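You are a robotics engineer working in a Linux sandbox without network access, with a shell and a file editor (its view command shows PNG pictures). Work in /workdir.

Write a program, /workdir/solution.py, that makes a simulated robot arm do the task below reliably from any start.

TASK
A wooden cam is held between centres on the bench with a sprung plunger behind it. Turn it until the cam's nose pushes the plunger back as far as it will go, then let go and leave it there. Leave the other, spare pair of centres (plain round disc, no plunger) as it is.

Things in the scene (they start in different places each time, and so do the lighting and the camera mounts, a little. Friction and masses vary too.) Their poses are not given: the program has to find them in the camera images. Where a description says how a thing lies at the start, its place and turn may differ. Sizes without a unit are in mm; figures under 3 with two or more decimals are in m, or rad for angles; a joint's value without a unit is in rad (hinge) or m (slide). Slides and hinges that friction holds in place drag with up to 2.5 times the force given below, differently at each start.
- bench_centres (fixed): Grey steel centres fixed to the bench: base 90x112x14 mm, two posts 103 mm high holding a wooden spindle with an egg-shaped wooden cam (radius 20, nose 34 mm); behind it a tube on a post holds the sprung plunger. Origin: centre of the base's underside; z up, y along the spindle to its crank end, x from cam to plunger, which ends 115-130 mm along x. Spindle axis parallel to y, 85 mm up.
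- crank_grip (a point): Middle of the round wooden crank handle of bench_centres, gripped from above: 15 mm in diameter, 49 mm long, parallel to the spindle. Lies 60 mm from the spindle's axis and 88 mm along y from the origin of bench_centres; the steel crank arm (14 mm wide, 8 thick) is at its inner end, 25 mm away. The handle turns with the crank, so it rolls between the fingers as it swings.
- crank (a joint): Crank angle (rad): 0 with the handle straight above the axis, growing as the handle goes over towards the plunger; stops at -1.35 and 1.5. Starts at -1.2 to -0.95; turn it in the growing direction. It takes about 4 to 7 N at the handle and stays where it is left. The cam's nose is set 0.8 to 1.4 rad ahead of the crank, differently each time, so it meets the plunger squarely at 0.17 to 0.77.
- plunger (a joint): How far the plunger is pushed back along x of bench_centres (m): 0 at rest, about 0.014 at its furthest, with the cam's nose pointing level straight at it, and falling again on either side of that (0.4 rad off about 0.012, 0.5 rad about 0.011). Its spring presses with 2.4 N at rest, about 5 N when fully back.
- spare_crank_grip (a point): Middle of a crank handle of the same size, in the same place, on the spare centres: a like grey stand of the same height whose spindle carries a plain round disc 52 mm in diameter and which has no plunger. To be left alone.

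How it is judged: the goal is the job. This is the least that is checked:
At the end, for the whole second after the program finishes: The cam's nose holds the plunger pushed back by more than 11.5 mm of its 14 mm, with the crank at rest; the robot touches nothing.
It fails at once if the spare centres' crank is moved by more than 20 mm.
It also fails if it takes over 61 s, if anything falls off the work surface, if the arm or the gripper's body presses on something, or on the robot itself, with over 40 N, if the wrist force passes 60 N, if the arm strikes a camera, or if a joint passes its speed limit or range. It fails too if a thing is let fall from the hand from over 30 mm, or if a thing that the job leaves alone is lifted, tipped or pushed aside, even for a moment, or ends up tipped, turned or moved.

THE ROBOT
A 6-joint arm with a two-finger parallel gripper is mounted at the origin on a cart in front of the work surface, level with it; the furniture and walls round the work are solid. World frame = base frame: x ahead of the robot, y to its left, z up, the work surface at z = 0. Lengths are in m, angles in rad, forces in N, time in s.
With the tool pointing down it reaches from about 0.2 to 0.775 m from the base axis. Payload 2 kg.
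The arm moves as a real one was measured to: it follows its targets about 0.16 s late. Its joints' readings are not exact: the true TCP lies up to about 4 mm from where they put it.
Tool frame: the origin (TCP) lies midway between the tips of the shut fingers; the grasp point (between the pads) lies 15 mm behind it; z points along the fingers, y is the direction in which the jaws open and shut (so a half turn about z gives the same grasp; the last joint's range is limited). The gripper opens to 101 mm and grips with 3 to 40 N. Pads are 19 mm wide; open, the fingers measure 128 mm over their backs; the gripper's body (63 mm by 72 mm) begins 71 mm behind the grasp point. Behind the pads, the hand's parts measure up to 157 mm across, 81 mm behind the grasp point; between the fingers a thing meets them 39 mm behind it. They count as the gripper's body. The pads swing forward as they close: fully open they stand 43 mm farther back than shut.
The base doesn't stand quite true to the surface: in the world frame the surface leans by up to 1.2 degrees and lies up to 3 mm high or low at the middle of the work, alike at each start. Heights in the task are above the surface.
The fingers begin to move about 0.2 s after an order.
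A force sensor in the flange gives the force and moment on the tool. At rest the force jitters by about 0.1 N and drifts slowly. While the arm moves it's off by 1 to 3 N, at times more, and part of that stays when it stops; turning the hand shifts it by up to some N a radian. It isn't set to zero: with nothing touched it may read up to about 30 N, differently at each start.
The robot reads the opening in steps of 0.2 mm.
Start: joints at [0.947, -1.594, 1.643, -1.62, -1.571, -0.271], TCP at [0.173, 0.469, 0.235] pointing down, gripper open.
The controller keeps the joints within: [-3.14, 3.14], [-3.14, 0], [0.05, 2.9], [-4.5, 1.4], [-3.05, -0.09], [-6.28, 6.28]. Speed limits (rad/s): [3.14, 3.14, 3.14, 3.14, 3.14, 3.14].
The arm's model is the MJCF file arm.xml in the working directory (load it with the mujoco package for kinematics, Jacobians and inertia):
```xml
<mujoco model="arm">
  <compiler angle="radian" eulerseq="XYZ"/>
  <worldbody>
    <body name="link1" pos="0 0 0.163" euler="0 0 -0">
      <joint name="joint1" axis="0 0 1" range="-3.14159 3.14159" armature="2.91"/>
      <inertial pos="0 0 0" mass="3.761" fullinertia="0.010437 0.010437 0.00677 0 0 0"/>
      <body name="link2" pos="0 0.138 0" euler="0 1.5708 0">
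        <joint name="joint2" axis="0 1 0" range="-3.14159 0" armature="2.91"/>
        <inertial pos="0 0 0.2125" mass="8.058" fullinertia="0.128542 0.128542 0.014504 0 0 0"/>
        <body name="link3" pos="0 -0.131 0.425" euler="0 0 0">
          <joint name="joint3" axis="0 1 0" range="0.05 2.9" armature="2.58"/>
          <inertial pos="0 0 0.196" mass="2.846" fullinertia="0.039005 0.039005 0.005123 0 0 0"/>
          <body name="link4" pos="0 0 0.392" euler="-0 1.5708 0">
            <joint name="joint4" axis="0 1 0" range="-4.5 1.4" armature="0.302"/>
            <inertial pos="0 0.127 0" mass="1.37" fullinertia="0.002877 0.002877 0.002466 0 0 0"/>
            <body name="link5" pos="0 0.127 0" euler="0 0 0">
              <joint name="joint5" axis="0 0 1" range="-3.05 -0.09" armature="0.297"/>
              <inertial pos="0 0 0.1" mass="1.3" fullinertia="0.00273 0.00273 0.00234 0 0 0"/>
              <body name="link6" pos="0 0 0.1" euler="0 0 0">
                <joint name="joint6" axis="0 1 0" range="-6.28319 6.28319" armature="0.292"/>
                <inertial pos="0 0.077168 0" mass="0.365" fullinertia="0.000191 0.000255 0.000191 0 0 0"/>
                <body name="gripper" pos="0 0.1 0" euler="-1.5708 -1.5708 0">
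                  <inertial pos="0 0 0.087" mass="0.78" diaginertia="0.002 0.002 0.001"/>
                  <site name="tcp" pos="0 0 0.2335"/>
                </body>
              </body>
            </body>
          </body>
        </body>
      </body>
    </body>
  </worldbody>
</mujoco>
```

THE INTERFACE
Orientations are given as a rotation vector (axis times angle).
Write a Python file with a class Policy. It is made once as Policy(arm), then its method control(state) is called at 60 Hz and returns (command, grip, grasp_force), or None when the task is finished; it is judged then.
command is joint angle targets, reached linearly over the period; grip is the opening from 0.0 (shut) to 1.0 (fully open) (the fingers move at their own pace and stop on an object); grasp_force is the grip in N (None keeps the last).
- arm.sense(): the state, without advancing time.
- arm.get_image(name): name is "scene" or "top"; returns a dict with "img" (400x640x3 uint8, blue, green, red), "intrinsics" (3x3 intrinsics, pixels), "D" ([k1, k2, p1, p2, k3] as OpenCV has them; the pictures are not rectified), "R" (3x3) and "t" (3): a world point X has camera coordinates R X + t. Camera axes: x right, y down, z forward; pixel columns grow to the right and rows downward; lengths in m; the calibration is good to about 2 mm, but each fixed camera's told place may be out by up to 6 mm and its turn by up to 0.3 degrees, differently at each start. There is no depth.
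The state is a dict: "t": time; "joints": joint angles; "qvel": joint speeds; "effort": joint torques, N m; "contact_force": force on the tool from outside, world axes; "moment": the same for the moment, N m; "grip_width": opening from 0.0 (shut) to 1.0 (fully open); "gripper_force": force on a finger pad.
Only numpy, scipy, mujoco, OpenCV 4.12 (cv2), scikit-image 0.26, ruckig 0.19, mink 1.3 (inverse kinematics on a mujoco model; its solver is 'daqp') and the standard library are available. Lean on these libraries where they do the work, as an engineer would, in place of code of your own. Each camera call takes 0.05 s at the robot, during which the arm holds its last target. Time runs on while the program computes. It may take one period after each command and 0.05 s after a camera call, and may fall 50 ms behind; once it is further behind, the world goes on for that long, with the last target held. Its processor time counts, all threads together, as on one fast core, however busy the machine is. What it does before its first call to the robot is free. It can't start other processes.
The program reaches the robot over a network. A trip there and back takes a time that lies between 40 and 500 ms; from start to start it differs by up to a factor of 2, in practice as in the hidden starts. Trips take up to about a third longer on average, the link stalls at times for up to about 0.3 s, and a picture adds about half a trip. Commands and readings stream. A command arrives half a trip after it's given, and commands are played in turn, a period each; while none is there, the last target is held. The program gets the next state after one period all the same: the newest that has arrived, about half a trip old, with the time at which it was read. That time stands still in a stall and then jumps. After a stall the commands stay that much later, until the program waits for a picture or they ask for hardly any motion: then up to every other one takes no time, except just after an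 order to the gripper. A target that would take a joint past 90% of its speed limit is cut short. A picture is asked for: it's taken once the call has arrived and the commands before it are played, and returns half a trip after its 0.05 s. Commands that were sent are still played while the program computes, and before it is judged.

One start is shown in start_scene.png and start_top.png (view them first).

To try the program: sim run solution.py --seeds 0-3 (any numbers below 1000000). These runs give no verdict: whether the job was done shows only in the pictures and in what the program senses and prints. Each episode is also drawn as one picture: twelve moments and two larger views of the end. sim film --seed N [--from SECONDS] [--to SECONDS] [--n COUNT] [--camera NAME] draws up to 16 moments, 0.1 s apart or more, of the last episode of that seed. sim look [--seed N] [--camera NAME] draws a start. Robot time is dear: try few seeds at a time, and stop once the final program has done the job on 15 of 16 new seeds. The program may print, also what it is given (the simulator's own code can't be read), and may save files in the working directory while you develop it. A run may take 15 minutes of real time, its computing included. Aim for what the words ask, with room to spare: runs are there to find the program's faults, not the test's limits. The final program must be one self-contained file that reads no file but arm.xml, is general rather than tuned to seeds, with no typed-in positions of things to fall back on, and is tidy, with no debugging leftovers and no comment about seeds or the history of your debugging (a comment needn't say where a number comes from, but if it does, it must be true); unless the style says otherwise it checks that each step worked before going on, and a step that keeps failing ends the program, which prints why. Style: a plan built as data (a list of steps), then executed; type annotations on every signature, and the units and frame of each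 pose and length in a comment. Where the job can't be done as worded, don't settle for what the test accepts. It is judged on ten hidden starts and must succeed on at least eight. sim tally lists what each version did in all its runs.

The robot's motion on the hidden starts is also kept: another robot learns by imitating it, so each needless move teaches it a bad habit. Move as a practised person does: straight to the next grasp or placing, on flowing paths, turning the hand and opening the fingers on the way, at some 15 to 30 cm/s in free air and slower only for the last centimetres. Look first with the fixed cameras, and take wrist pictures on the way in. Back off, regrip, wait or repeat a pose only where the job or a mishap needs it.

View /workdir/start_scene.png

View /workdir/start_top.png

```bash
cd /workdir; ls -la; sim --help; cat arm.xml | head -5; nproc; python --version
```

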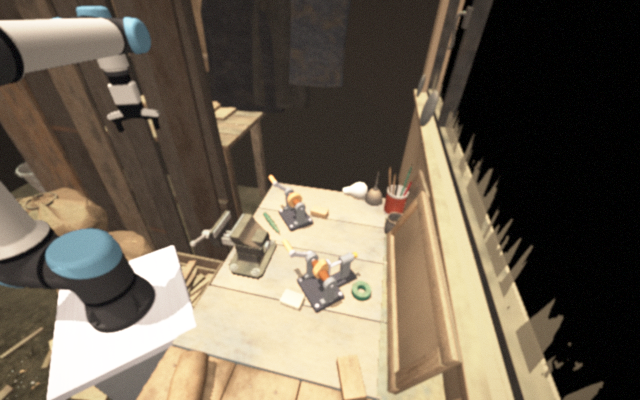

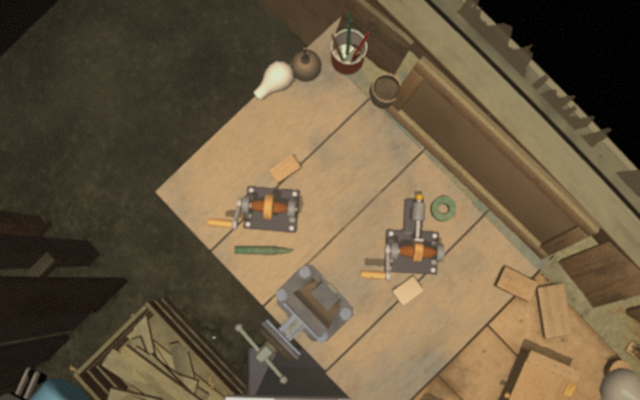

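```text
total 820
drwxr-xr-x  3 agent agent   4096 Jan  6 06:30 .
drwxr-xr-x 23 root  root    4096 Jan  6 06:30 ..
-rw-r--r--  1 agent agent   1909 Jan  1  1970 arm.xml
drwxr-xr-x  2 agent agent   4096 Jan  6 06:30 pics
-rw-r--r--  1 agent agent 416053 Jan  1  1970 start_scene.png
-rw-r--r--  1 agent agent 401875 Jan  1  1970 start_top.png
usage: sim [-h] {run,look,film,tally} ...

positional arguments:
  {run,look,film,tally}

options:
  -h, --help            show this help message and exit
<mujoco model="arm">
  <compiler angle="radian" eulerseq="XYZ"/>
  <worldbody>
    <body name="link1" pos="0 0 0.163" euler="0 0 -0">
      <joint name="joint1" axis="0 0 1" range="-3.14159 3.14159" armature="2.91"/>
4
Python 3.13.15
```

```bash
cd /workdir; ls pics; for c in run look film tally; do sim $c --help; done; sim tally
```

```bash
cd /workdir; python -c "
import cv2
a=cv2.imread('start_top.png');b=cv2.imread('start_scene.png')
cv2.imwrite('/tmp/a.png',cv2.resize(a[160:320,190:470],None,fx=5,fy=5,interpolation=cv2.INTER_CUBIC))
cv2.imwrite('/tmp/b.png',cv2.resize(b[160:320,230:400],None,fx=6,fy=6,interpolation=cv2.INTER_CUBIC))
"
```

View /tmp/a.png

View /tmp/b.png

```text
usage: sim run [-h] [--seeds SEEDS] [--film] program

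positional arguments:
  program

options:
  -h, --help     show this help message and exit
  --seeds SEEDS
  --film
usage: sim look [-h] [--seed SEED] [--camera CAMERA]

options:
  -h, --help       show this help message and exit
  --seed SEED
  --camera CAMERA
usage: sim film [-h] [--seed SEED] [--from START] [--to STOP] [--n N]
                [--camera CAMERA]

options:
  -h, --help       show this help message and exit
  --seed SEED
  --from START
  --to STOP
  --n N
  --camera CAMERA
usage: sim tally [-h] [program]

positional arguments:
  program

options:
  -h, --help  show this help message and exit
no runs yet
```

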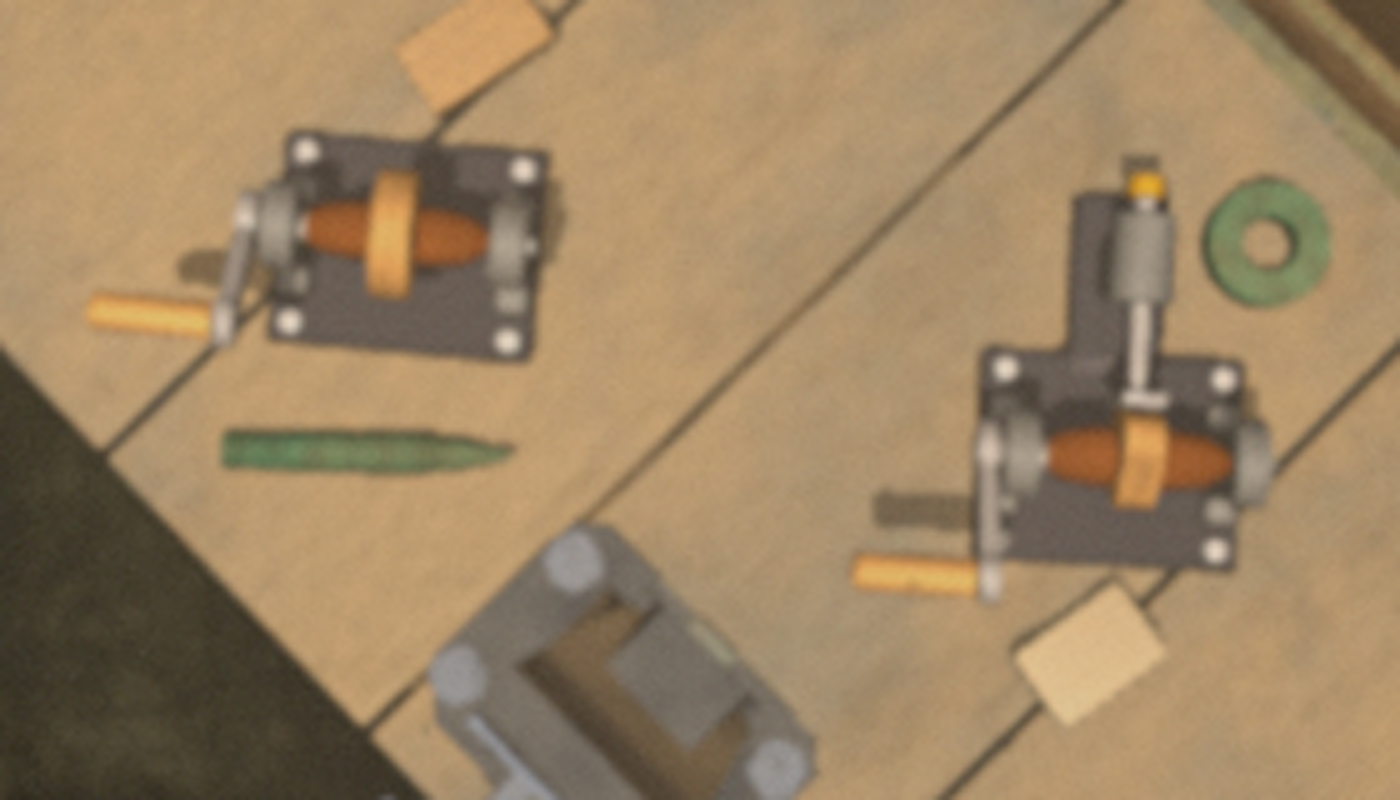

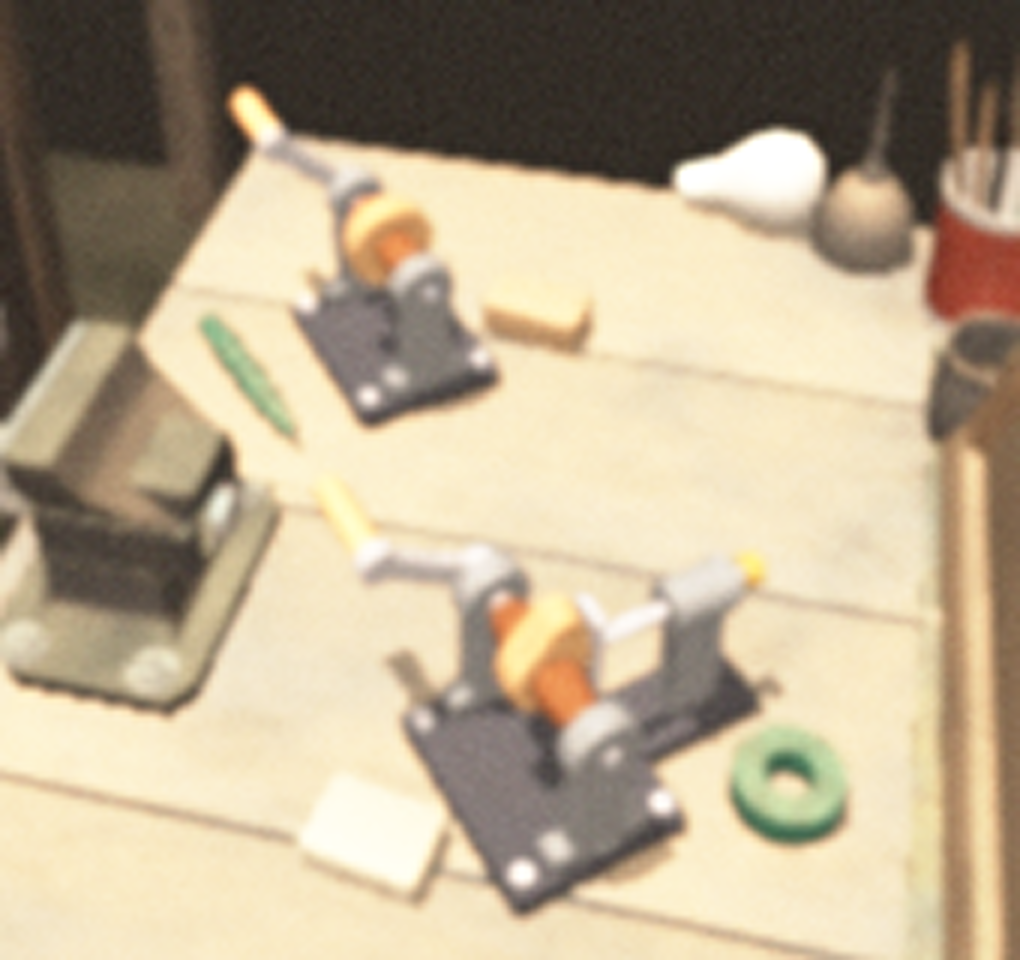

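```bash
cd /workdir; mkdir -p dev data; cat > dev/grab.py <<'E'
import pickle, time, os, glob, numpy as np
class Policy:
    def __init__(self, arm):
        s0=arm.sense()
        d={}
        for n in ("top","scene"):
            d[n]=arm.get_image(n); print(n, arm.sense()["t"])
        d['state']=arm.sense()
        import hashlib
        k=hashlib.md5(d['top']['img'].tobytes()).hexdigest()[:6]
        pickle.dump(d,open(f"/workdir/data/g_{time.time():.2f}_{k}.pkl","wb"))
        np.set_printoptions(precision=4,suppress=True)
        for n in ("top","scene"):
            c=d[n]; print(n,c.keys(),c['intrinsics'],c['D'],-c['R'].T@c['t'],c['R'])
        print(d['state'])
    def control(self,s): return None
E
time sim run dev/grab.py --seeds 0-1; time sim look --seed 2; ls pics data
```

```text
seed 0: ran (1.76 s)
  peaks (forces smoothed over 0.04 s; joint_speed as a share of its limit): {'wrist_N': 0.02, 'joint_speed': 0.0}
  printed:
    top 0.1667
    scene 0.3917
    top dict_keys(['img', 'intrinsics', 'D', 'R', 't']) [[682.1267   0.     318.9933]
     [  0.     682.1267 193.2726]
     [  0.       0.       1.    ]] [-0.1845  0.      0.      0.      0.    ] [ 0.491  -0.0123  1.4243] [[ 0.0027 -1.     -0.0054]
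     [-0.9982 -0.0023 -0.0594]
     [ 0.0594  0.0055 -0.9982]]
    scene dict_keys(['img', 'intrinsics', 'D', 'R', 't']) [[274.8495   0.     316.3739]
     [  0.     274.8495 201.6662]
     [  0.       0.       1.    ]] [-0.0081  0.      0.      0.      0.    ] [ 0.2275 -0.5981  0.643 ] [[ 0.857  -0.514  -0.037 ]
     [-0.3518 -0.5309 -0.771 ]
     [ 0.3766  0.6737 -0.6358]]
    {'t': 0.3917, 'joints': array([ 0.9467, -1.5939,  1.6434, -1.6203, -1.5708, -0.2713]), 'qvel': array([ 0.0003, -0.0005, -0.0008, -0.0003, -0.0022, -0.0013]), 'effort': array([ -0.2349, -21.7389, -22.4992,  -2.3722,  -0.0107,   0.0038]), 'contact_force': array([ 2.7927,  5.0465, -8.3705]), 'moment': array([ 0.1283, -0.1554, -0.0603]), 'gripper_force': 0.0, 'grip_width': 0.9997619047619049}
seed 1: ran (1.68 s)
  peaks (forces smoothed over 0.04 s; joint_speed as a share of its limit): {'wrist_N': 0.02, 'joint_speed': 0.0}
  printed:
    top 0.1417
    scene 0.3333
    top dict_keys(['img', 'intrinsics', 'D', 'R', 't']) [[682.1267   0.     318.9933]
     [  0.     682.1267 193.2726]
     [  0.       0.       1.    ]] [-0.1845  0.      0.      0.      0.    ] [ 0.4908 -0.0229  1.4197] [[-0.0193 -0.9998 -0.001 ]
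     [-0.9992  0.0193 -0.0348]
     [ 0.0348  0.0003 -0.9994]]
    scene dict_keys(['img', 'intrinsics', 'D', 'R', 't']) [[274.8495   0.     316.3739]
     [  0.     274.8495 201.6662]
     [  0.       0.       1.    ]] [-0.0081  0.      0.      0.      0.    ] [ 0.2437 -0.5797  0.6456] [[ 0.8554 -0.5178 -0.0135]
     [-0.3364 -0.5356 -0.7746]
     [ 0.3939  0.6671 -0.6323]]
    {'t': 0.3333, 'joints': array([ 0.9467, -1.5939,  1.6434, -1.6203, -1.5708, -0.2713]), 'qvel': array([ 0.0018, -0.0003,  0.0004,  0.0017,  0.0003, -0.0022]), 'effort': array([ -0.2411, -21.7401, -22.5048,  -2.3836,  -0.0136,   0.0034]), 'contact_force': array([ 0.7958, -5.166 , -2.4427]), 'moment': array([-0.0519,  0.015 , -0.0613]), 'gripper_force': 0.0, 'grip_width': 0.9997619047619049}
2 run
picture: /workdir/pics/look_1.png
data:
g_1799217075.17_6cd304.pkl
g_1799217075.32_9be934.pkl

pics:
look_1.png

real	0m17.479s
user	0m0.020s
sys	0m0.016s

real	0m4.411s
user	0m0.034s
sys	0m0.004s
```

View /workdir/pics/look_1.png

```bash
cd /workdir; sim look --seed 3 --camera top; sim look --seed 3 --camera foo; python -c "
import cv2,glob
for f in glob.glob('pics/*'): print(f,cv2.imread(f).shape)"; sim tally
```

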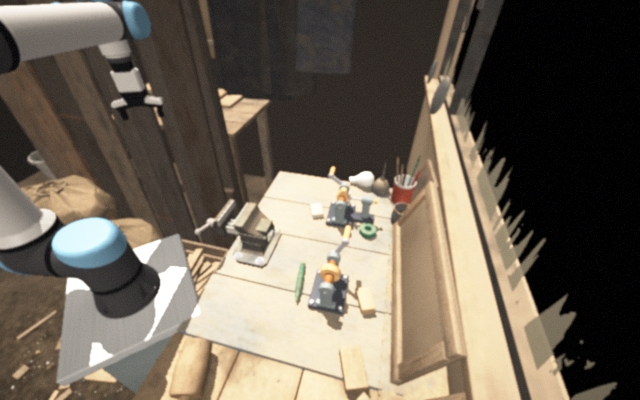

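```text
picture: /workdir/pics/look_2.png
pics/look_1.png (400, 640, 3)
pics/look_2.png (400, 640, 3)
version 1, dev/grab.py: 2 runs, on seeds 0-1; peak wrist force 0 N, highest fall 0 mm, largest shift of a thing to be left alone 0 mm
The program as it stands hasn't run.
refused: cameras: scene, top
```

```bash
cd /workdir; mkdir -p looks; for s in $(seq 0 23); do for c in top scene; do p=$(sim look --seed $s --camera $c | awk '{print $2}'); cp $p looks/${c}_$s.png; done; done; python -c "
import cv2,numpy as np
for c,sl,f in (('top',np.s_[90:350,160:520],1.3),('scene',np.s_[140:340,210:420],2.2)):
  for k in range(2):
    ims=[cv2.resize(cv2.imread(f'looks/{c}_{s}.png')[sl],None,fx=f,fy=f,interpolation=cv2.INTER_CUBIC) for s in range(12*k,12*k+12)]
    cv2.imwrite(f'/tmp/{c}{k}.png',np.vstack([np.hstack(ims[i*4:i*4+4]) for i in range(3)]))
"
```

View /tmp/top0.png

View /tmp/top1.png

View /tmp/scene0.png

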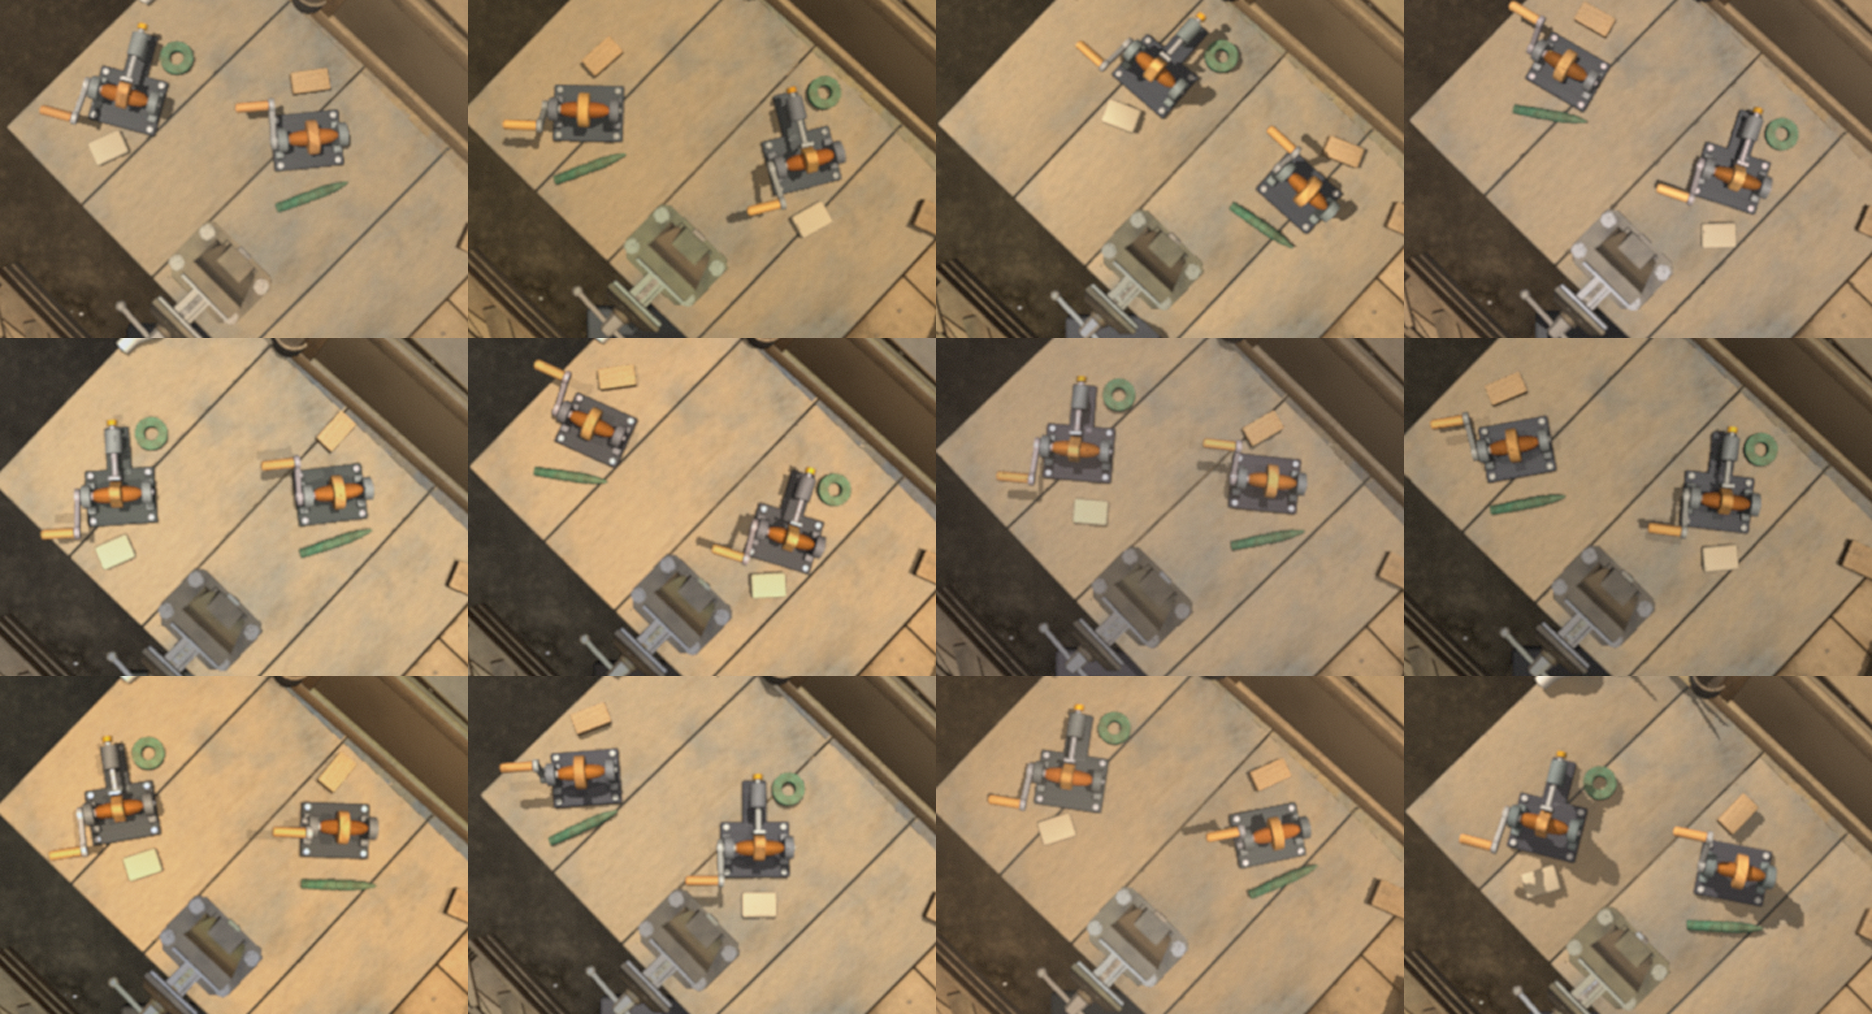

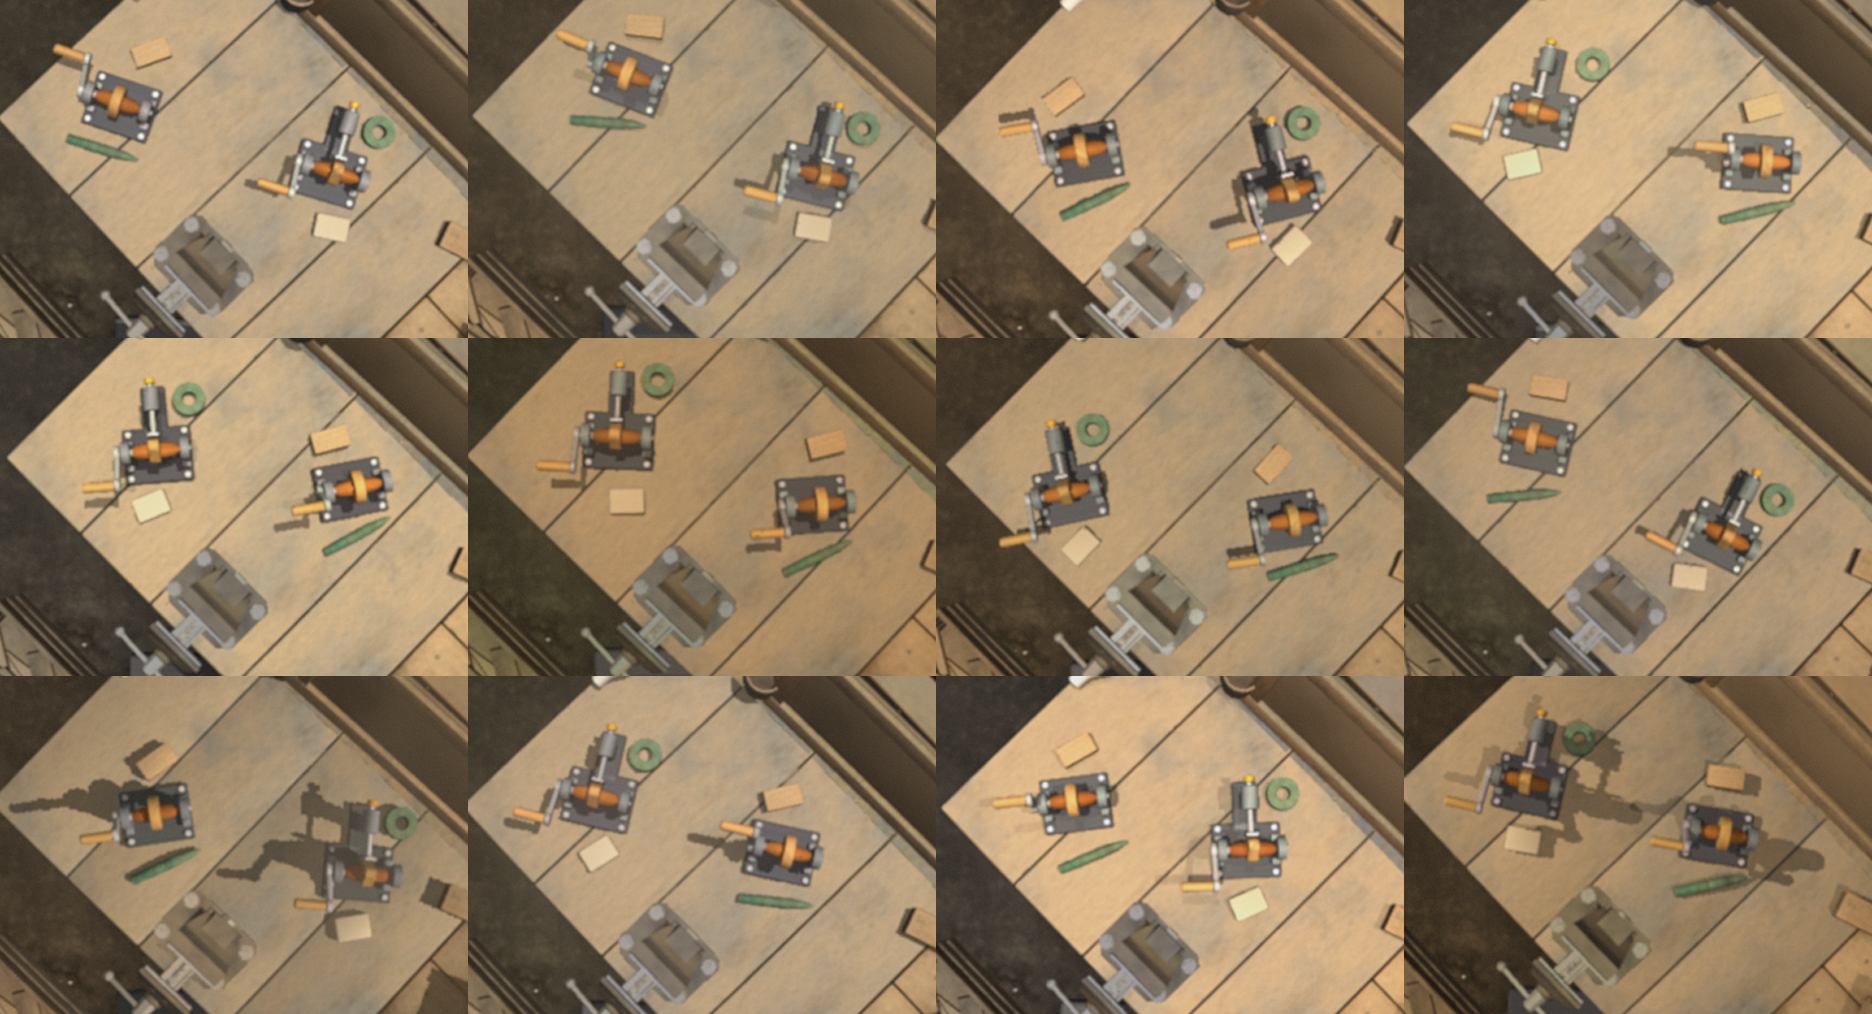

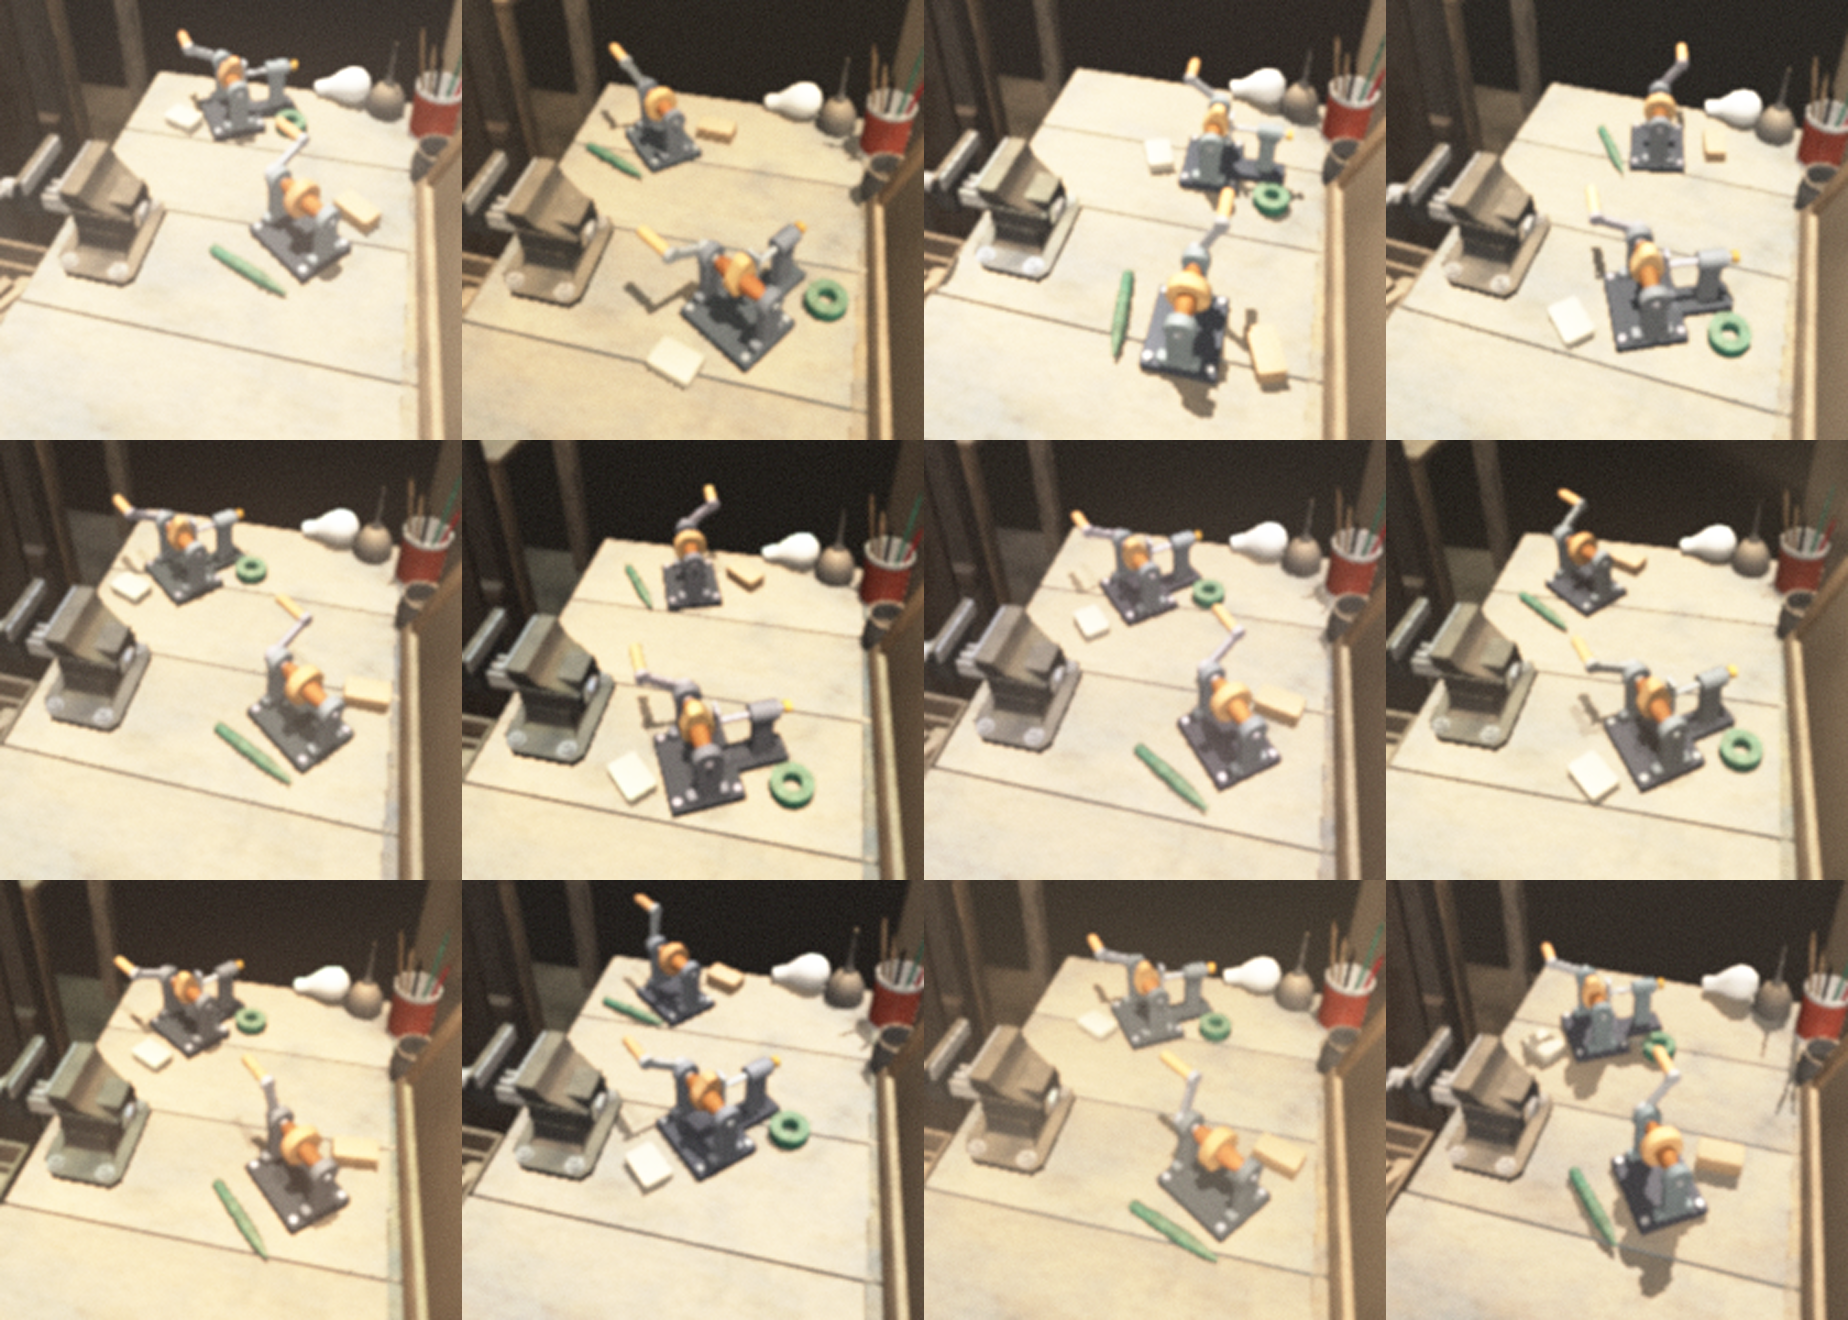

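```bash
cd /workdir; for s in $(seq 24 59); do for c in top scene; do p=$(sim look --seed $s --camera $c | awk '{print $2}'); mv $p looks/${c}_$s.png; done; done; rm -f pics/look_*
cat > dev/reg.py <<'E'
# approximate extrinsics for `sim look` pictures, by registering the bench with a calibrated picture
import cv2,pickle,glob,numpy as np,sys
G=[pickle.load(open(f,'rb')) for f in sorted(glob.glob('data/g_*'))]
G.sort(key=lambda d:-d['state']['t'])  # seed 0 first
print([np.abs(G[0][c]['img'].astype(float)-cv2.imread(f'looks/{c}_0.png')).mean() for c in ('top','scene')])
def feat(im):
    g=np.log(cv2.cvtColor(im,cv2.COLOR_BGR2GRAY).astype(np.float32)+15)
    return np.clip(cv2.GaussianBlur(g,(0,0),1.2)-cv2.GaussianBlur(g,(0,0),5),-.2,.2)
def proj(c,X): return cv2.projectPoints(X,cv2.Rodrigues(c['R'])[0],c['t'],c['intrinsics'],np.array(c['D']))[0][:,0]
def back(c,uv,z=0):
    n=cv2.undistortPoints(uv.reshape(-1,1,2).astype(float),c['intrinsics'],np.array(c['D']))[:,0]
    d=np.c_[n,np.ones(len(n))]@c['R'];o=-c['R'].T@c['t']
    return o+d*((z-o[2])/d[:,2])[:,None]
poly={'top':np.array([[150,190],[340,5],[400,90],[560,260],[620,395],[330,395]]),'scene':np.array([[268,175],[400,185],[400,395],[150,390],[170,340]])}
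out={}
import os
n=len(glob.glob('looks/top_*'))
for s in range(n):
    out[s]={}
    for c in poly:
        ref=G[0][c];im=cv2.imread(f'looks/{c}_{s}.png');a=feat(ref['img']);b=feat(im)
        m=np.zeros(a.shape,np.uint8);cv2.fillPoly(m,[poly[c]],255);m=cv2.dilate(m,np.ones((15,15),np.uint8))
        best=None
        for ang in np.arange(-4,4.1,1):
            M=cv2.getRotationMatrix2D((320,200),ang,1)
            aw=cv2.warpAffine(a*(m>0),M,(640,400))
            r=cv2.matchTemplate(cv2.copyMakeBorder(b,50,50,50,50,0),aw,cv2.TM_CCORR);_,v,_,l=cv2.minMaxLoc(r)
            if best is None or v>best[0]: M=M.copy();M[:,2]+=np.array(l)-50;best=(v,M)
        H=np.vstack([best[1],[0,0,1]]).astype(np.float32)
        Hi=np.linalg.inv(H).astype(np.float32)
        try: cc,Hi=cv2.findTransformECC(b,a,Hi,cv2.MOTION_HOMOGRAPHY,(3,60,1e-5),m,3)
        except Exception as e: cc=0
        uv=np.argwhere(m>0)[::200,::-1].astype(float);X=back(ref,uv)
        uv2=cv2.perspectiveTransform(uv[:,None],np.linalg.inv(Hi))[:,0]
        from scipy.optimize import least_squares
        o0=-ref['R'].T@ref['t']
        def mk(p):
            R=cv2.Rodrigues(p[:3])[0]@ref['R'];return dict(ref,img=im,R=R,t=-R@(o0+p[3:]))
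        p=least_squares(lambda p:np.r_[(proj(mk(p),X)-uv2).ravel(),p[3:]*300],np.zeros(6)).x
        out[s][c]=mk(p); print(s,c,round(cc,2),p.round(3),end=' | ')
    print()
print([(c,-out[1][c]['R'].T@out[1][c]['t'],-G[1][c]['R'].T@G[1][c]['t']) for c in poly])
for s in (0,1): out[s]={c:G[s][c] for c in poly}
pickle.dump(out,open('data/looks.pkl','wb'))
E
python dev/reg.py
```

```text
[np.float64(1.854609375), np.float64(2.4673671875)]
0 top 1.0 [-0. -0. -0. -0.  0.  0.] | 0 scene 1.0 [-0. -0.  0. -0.  0. -0.] | 
1 top 0.71 [ 0.021 -0.015 -0.024  0.002 -0.003 -0.001] | 1 scene 0.63 [-0.01  -0.015  0.008  0.014  0.012  0.007] | 
2 top 0.7 [ 0.007 -0.007 -0.036 -0.008 -0.004  0.023] | 2 scene 0.63 [ 0.009 -0.015  0.022 -0.004 -0.005  0.015] | 
3 top 0.76 [ 0.015 -0.001 -0.021  0.002 -0.006  0.018] | 3 scene 0.7 [-0.012  0.006  0.056  0.003  0.005  0.016] | 
4 top 0.72 [-0.009 -0.014 -0.034  0.001 -0.004 -0.003] | 4 scene 0.64 [ 0.02  -0.016  0.009  0.014  0.011  0.019] | 
5 top 0.71 [-0.    -0.01  -0.023 -0.008 -0.001  0.027] | 5 scene 0.66 [-0.033 -0.03  -0.012  0.003  0.023  0.002] | 
6 top 0.74 [ 0.009 -0.002  0.014 -0.007 -0.016  0.021] | 6 scene 0.62 [-0.004 -0.005 -0.015  0.019  0.012  0.018] | 
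7 top 0.74 [ 0.02  -0.031 -0.023  0.005  0.005 -0.006] | 7 scene 0.72 [-0.034 -0.037 -0.025 -0.009  0.001  0.   ] | 
8 top 0.75 [-0.004 -0.015 -0.034 -0.007 -0.     0.013] | 8 scene 0.65 [-0.015 -0.041 -0.008 -0.011  0.008  0.02 ] | 
9 top 0.73 [ 0.     0.011  0.005 -0.012 -0.014  0.021] | 9 scene 0.63 [ 0.001 -0.016  0.     0.004  0.024 -0.   ] | 
10 top 0.75 [ 0.009 -0.025 -0.033 -0.003 -0.001  0.029] | 10 scene 0.68 [-0.011 -0.036  0.014 -0.008  0.012 -0.003] | 
11 top 0.7 [-0.014  0.002  0.002 -0.005 -0.012 -0.003] | 11 scene 0.59 [-0.006 -0.007  0.029 -0.006  0.013  0.02 ] | 
12 top 0.72 [ 0.004 -0.01   0.021 -0.004 -0.008  0.028] | 12 scene 0.66 [0.012 0.017 0.037 0.016 0.004 0.015] | 
13 top 0.73 [ 0.019  0.007 -0.025  0.001 -0.016  0.001] | 13 scene 0.71 [ 0.013 -0.01   0.04   0.005  0.013  0.004] | 
14 top 0.68 [-0.013  0.    -0.034 -0.009 -0.013 -0.006] | 14 scene 0.68 [-0.03  -0.025 -0.004  0.007  0.01  -0.002] | 
15 top 0.73 [-0.001  0.006 -0.014 -0.01  -0.015 -0.008] | 15 scene 0.64 [-0.016 -0.034  0.    -0.011  0.007 -0.001] | 
16 top 0.73 [ 0.007 -0.    -0.01  -0.006 -0.006  0.024] | 16 scene 0.7 [-0.004  0.005  0.035 -0.005 -0.011  0.023] | 
17 top 0.73 [ 0.017 -0.006 -0.025  0.001 -0.004 -0.006] | 17 scene 0.68 [-0.013 -0.011  0.006  0.003  0.001  0.004] | 
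18 top 0.74 [-0.003  0.006 -0.016 -0.013 -0.011  0.026] | 18 scene 0.65 [-0.019  0.001  0.008  0.005  0.007  0.023] | 
19 top 0.74 [ 0.001 -0.005 -0.027 -0.006 -0.011  0.026] | 19 scene 0.72 [-0.023  0.009  0.041  0.004 -0.009  0.019] | 
20 top 0.6 [ 0.01  -0.025 -0.027  0.003  0.008  0.017] | 20 scene 0.52 [-0.015 -0.033 -0.031 -0.001  0.005 -0.001] | 
21 top 0.7 [-0.006 -0.013  0.018 -0.    -0.008  0.025] | 21 scene 0.63 [-0.    -0.001  0.032  0.003  0.     0.027] | 
22 top 0.74 [-0.004 -0.007  0.007  0.003 -0.     0.027] | 22 scene 0.66 [-0.004 -0.039 -0.004 -0.011  0.014  0.013] | 
23 top 0.68 [ 0.007 -0.025  0.021 -0.008  0.002  0.025] | 23 scene 0.67 [-0.004  0.002  0.045 -0.004 -0.007  0.011] | 
24 top 0.72 [ 0.015  0.002 -0.005 -0.    -0.005  0.003] | 24 scene 0.7 [-0.021 -0.035 -0.02   0.002  0.01   0.001] | 
25 top 0.66 [ 0.009 -0.02   0.011 -0.005  0.     0.023] | 25 scene 0.62 [-0.052 -0.014  0.018 -0.005 -0.002  0.002] | 
26 top 0.74 [-0.003 -0.004 -0.011 -0.007 -0.014  0.016] | 26 scene 0.66 [ 0.    -0.029 -0.011 -0.01   0.02   0.006] | 
27 top 0.7 [ 0.013 -0.018  0.014 -0.006 -0.005  0.031] | 27 scene 0.62 [ 0.016 -0.01   0.021  0.014  0.014  0.012] | 
28 top 0.71 [ 0.001 -0.016 -0.03  -0.009 -0.012 -0.001] | 28 scene 0.64 [ 0.007 -0.029 -0.043 -0.     0.001  0.027] | 
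29 top 0.76 [-0.003 -0.001 -0.006  0.004 -0.01   0.016] | 29 scene 0.64 [ 0.006 -0.006 -0.009  0.018  0.002  0.031] | 
30 top 0.65 [ 0.008 -0.001  0.009 -0.01  -0.005  0.023] | 30 scene 0.55 [ 0.024 -0.03   0.007 -0.004  0.002  0.025] | 
31 top 0.68 [ 0.005 -0.017 -0.004 -0.005  0.001  0.021] | 31 scene 0.69 [-0.014 -0.016  0.02  -0.011 -0.009  0.009] | 
32 top 0.73 [ 0.004 -0.018 -0.01   0.002 -0.     0.015] | 32 scene 0.69 [-0.009 -0.021  0.007  0.009 -0.003  0.006] | 
33 top 0.69 [-0.01   0.011 -0.013 -0.    -0.015  0.015] | 33 scene 0.63 [-0.006 -0.025 -0.028 -0.009  0.006  0.009] | 
34 top 0.73 [ 0.019 -0.007 -0.034  0.003 -0.007  0.008] | 34 scene 0.67 [-0.026  0.002  0.034  0.012 -0.007  0.01 ] | 
35 top 0.74 [ 0.001 -0.012 -0.002 -0.003 -0.001  0.008] | 35 scene 0.66 [ 0.018 -0.023 -0.007 -0.009  0.018 -0.001] | 
36 top 0.75 [-0.011  0.009 -0.014 -0.008 -0.013  0.011] | 36 scene 0.67 [-0.008  0.     0.011 -0.003 -0.011  0.003] | 
37 top 0.76 [ 0.    -0.008  0.011  0.003  0.002  0.017] | 37 scene 0.69 [-0.028  0.007  0.045 -0.009 -0.012  0.027] | 
38 top 0.75 [-0.011  0.013 -0.005 -0.008 -0.024 -0.006] | 38 scene 0.64 [0.009 0.001 0.007 0.007 0.017 0.021] | 
39 top 0.72 [ 0.014  0.006 -0.023 -0.003 -0.01   0.017] | 39 scene 0.68 [ 0.008  0.016  0.013  0.003 -0.007  0.026] | 
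40 top 0.75 [-0.008  0.02   0.017 -0.011 -0.024 -0.005] | 40 scene 0.69 [-0.013  0.02   0.024  0.015  0.002  0.003] | 
41 top 0.72 [-0.012 -0.001 -0.002 -0.005 -0.015  0.008] | 41 scene 0.72 [ 0.002 -0.021  0.001 -0.01  -0.011  0.017] | 
42 top 0.73 [-0.015  0.003  0.021 -0.01  -0.025  0.008] | 42 scene 0.66 [ 0.032 -0.01   0.037  0.004  0.017  0.012] | 
43 top 0.73 [ 0.017 -0.014 -0.029  0.006  0.006  0.017] | 43 scene 0.69 [-0.02  -0.002  0.045  0.013  0.013  0.   ] | 
44 top 0.7 [ 0.008  0.002 -0.018  0.    -0.005  0.014] | 44 scene 0.58 [-0.019 -0.006  0.037  0.009  0.016  0.01 ] | 
45 top 0.66 [-0.005 -0.004 -0.019 -0.001 -0.015  0.013] | 45 scene 0.52 [ 0.034 -0.011  0.073 -0.009  0.027  0.045] | 
46 top 0.7 [ 0.01  -0.001 -0.023 -0.009 -0.     0.   ] | 46 scene 0.65 [-0.001  0.012  0.057  0.015  0.005  0.023] | 
47 top 0.74 [ 0.006  0.013 -0.038 -0.007 -0.02  -0.008] | 47 scene 0.68 [-0.026 -0.007 -0.008 -0.001 -0.005  0.026] | 
48 top 0.73 [-0.006 -0.008 -0.029 -0.003  0.     0.026] | 48 scene 0.62 [ 0.001 -0.016  0.006  0.012  0.015  0.004] | 
49 top 0.72 [-0.002 -0.002  0.02  -0.005  0.001  0.012] | 49 scene 0.66 [-0.009  0.011  0.025  0.005 -0.002  0.026] | 
50 top 0.71 [ 0.003 -0.01   0.008 -0.     0.004  0.022] | 50 scene 0.59 [ 0.007 -0.046 -0.052 -0.014  0.008  0.02 ] | 
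51 top 0.74 [ 0.01  -0.026  0.011 -0.005  0.001  0.004] | 51 scene 0.65 [-0.011 -0.027  0.021 -0.001  0.013  0.013] | 
52 top 0.67 [-0.    -0.018 -0.015 -0.007  0.004  0.018] | 52 scene 0.57 [-0.031  0.005 -0.     0.004  0.007  0.002] | 
53 top 0.7 [ 0.006  0.021  0.008 -0.004 -0.024  0.013] | 53 scene 0.68 [-0.009 -0.008  0.034  0.013 -0.007  0.03 ] | 
54 top 0.73 [-0.    -0.013 -0.006 -0.005 -0.     0.027] | 54 scene 0.65 [ 0.019 -0.005  0.021 -0.002  0.011  0.024] | 
55 top 0.72 [ 0.    -0.021 -0.028 -0.008 -0.002  0.003] | 55 scene 0.66 [ 0.026 -0.008 -0.01  -0.002  0.004  0.028] | 
56 top 0.71 [ 0.004 -0.019 -0.033  0.003  0.001  0.025] | 56 scene 0.61 [-0.018 -0.011  0.001 -0.013  0.015 -0.002] | 
57 top 0.76 [-0.01   0.011 -0.008 -0.005 -0.012  0.01 ] | 57 scene 0.74 [-0.     0.005  0.029  0.008  0.014  0.001] | 
58 top 0.72 [ 0.012 -0.028  0.     0.     0.002  0.02 ] | 58 scene 0.65 [0.035 0.005 0.026 0.013 0.01  0.025] | 
59 top 0.76 [-0.006 -0.024 -0.025 -0.001  0.003  0.02 ] | 59 scene 0.67 [-0.031 -0.014  0.005 -0.019 -0.004 -0.002] | 
[('top', array([ 0.49300407, -0.0157005 ,  1.42298326]), array([ 0.4907608 , -0.02291004,  1.41971219])), ('scene', array([ 0.24163545, -0.58559161,  0.64947926]), array([ 0.24370916, -0.57970731,  0.6456155 ]))]
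```

```bash
cd /workdir; cat > dev/geo.py <<'E'
import cv2,pickle,numpy as np
L=pickle.load(open('data/looks.pkl','rb'))
def proj(c,X): return cv2.projectPoints(X.reshape(-1,3),cv2.Rodrigues(c['R'])[0],c['t'],c['intrinsics'],np.array(c['D']))[0][:,0]
def ortho(c,z,x0,y0,yaw,h=(-.08,.15,-.08,.13),res=.00025):
    xs=np.arange(h[1],h[0],-res);ys=np.arange(h[3],h[2],-res)
    X,Y=np.meshgrid(xs,ys,indexing='ij');cs,sn=np.cos(yaw),np.sin(yaw)
    P=np.stack([x0+cs*X-sn*Y,y0+sn*X+cs*Y,X*0+z],-1)
    uv=proj(c,P).reshape(*X.shape,2).astype(np.float32)
    im=cv2.remap(c['img'],uv[...,0],uv[...,1],cv2.INTER_CUBIC)
    return im
def screws(c):
    h=(.25,.8,-.35,.35);im=ortho(c,.016,0,0,0,h,.001)
    g=np.log(im.min(2)+10.);d=cv2.GaussianBlur(g,(0,0),2.5)-cv2.GaussianBlur(g,(0,0),7)
    from skimage.feature import peak_local_max
    p=peak_local_max(d,min_distance=5,threshold_abs=.2)
    return np.c_[h[1]-p[:,0]*.001,h[3]-p[:,1]*.001,d[tuple(p.T)]]
if __name__=='__main__':
  for s in (0,1): print(screws(L[s]['top']).round(3))
E
python dev/geo.py
```

```text
[[ 0.289  0.195  0.519]
 [ 0.302  0.133  0.467]
 [ 0.607  0.179  0.435]
 [ 0.583  0.087  0.43 ]
 [ 0.275  0.108  0.429]
 [ 0.287  0.119  0.421]
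 [ 0.313  0.068  0.407]
 [ 0.653  0.069  0.405]
 [ 0.536 -0.213  0.369]
 [ 0.676  0.158  0.365]
 [ 0.526 -0.121  0.361]
 [ 0.607 -0.205  0.344]
 [ 0.602  0.21   0.337]
 [ 0.665  0.123  0.319]
 [ 0.587  0.312  0.315]
 [ 0.627  0.086  0.3  ]
 [ 0.553 -0.211  0.296]
 [ 0.601  0.083  0.289]
 [ 0.591 -0.206  0.288]
 [ 0.623 -0.107  0.283]
 [ 0.607 -0.108  0.28 ]
 [ 0.599 -0.11   0.272]
 [ 0.543 -0.119  0.257]
 [ 0.351  0.335  0.257]
 [ 0.694  0.115  0.245]
 [ 0.258  0.074  0.244]
 [ 0.343  0.327  0.242]
 [ 0.357  0.085  0.241]
 [ 0.345  0.074  0.239]
 [ 0.565 -0.129  0.229]
 [ 0.646  0.127  0.224]
 [ 0.636  0.263  0.218]
 [ 0.741  0.103  0.215]
 [ 0.344  0.345  0.214]
 [ 0.575 -0.22   0.214]
 [ 0.688  0.21   0.213]
 [ 0.757  0.141  0.207]
 [ 0.788 -0.19   0.207]
 [ 0.761 -0.207  0.207]
 [ 0.471  0.198  0.206]
 [ 0.655  0.192  0.205]
 [ 0.765  0.133  0.204]
 [ 0.678  0.221  0.203]
 [ 0.726  0.172  0.202]
 [ 0.268  0.228  0.202]
 [ 0.668  0.231  0.201]
 [ 0.68   0.082  0.201]
 [ 0.744  0.154  0.201]]
[[ 0.295  0.138  0.466]
 [ 0.283  0.196  0.452]
 [ 0.305  0.075  0.414]
 [ 0.277  0.123  0.402]
 [ 0.792  0.112  0.352]
 [ 0.754 -0.198  0.334]
 [ 0.52  -0.229  0.333]
 [ 0.54   0.071  0.321]
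 [ 0.544  0.163  0.314]
 [ 0.483 -0.175  0.311]
 [ 0.559  0.194  0.299]
 [ 0.487 -0.196  0.298]
 [ 0.578  0.318  0.297]
 [ 0.52  -0.171  0.291]
 [ 0.78  -0.182  0.28 ]
 [ 0.523 -0.265  0.27 ]
 [ 0.628 -0.333  0.27 ]
 [ 0.78  -0.156  0.269]
 [ 0.713 -0.242  0.265]
 [ 0.733 -0.221  0.264]
 [ 0.681 -0.276  0.26 ]
 [ 0.584  0.162  0.26 ]
 [ 0.664 -0.295  0.259]
 [ 0.499 -0.235  0.255]
 [ 0.485 -0.274  0.254]
 [ 0.47  -0.276  0.253]
 [ 0.611  0.067  0.253]
 [ 0.777 -0.168  0.253]
 [ 0.694 -0.263  0.252]
 [ 0.647 -0.313  0.247]
 [ 0.559  0.161  0.246]
 [ 0.638 -0.323  0.243]
 [ 0.615  0.159  0.239]
 [ 0.35   0.091  0.237]
 [ 0.499 -0.244  0.237]
 [ 0.337  0.329  0.236]
 [ 0.774  0.121  0.235]
 [ 0.463 -0.181  0.23 ]
 [ 0.338  0.079  0.23 ]
 [ 0.344  0.337  0.229]
 [ 0.579  0.077  0.227]
 [ 0.599 -0.211  0.226]
 [ 0.54  -0.26   0.224]
 [ 0.351  0.318  0.216]
 [ 0.45  -0.186  0.213]
 [ 0.284  0.251  0.212]
 [ 0.759 -0.159  0.211]
 [ 0.537 -0.185  0.211]
 [ 0.506 -0.282  0.207]
 [ 0.628  0.269  0.205]
 [ 0.748  0.148  0.203]
 [ 0.504 -0.174  0.203]
 [ 0.555  0.068  0.202]
 [ 0.464  0.204  0.202]
 [ 0.678  0.218  0.2  ]]
```

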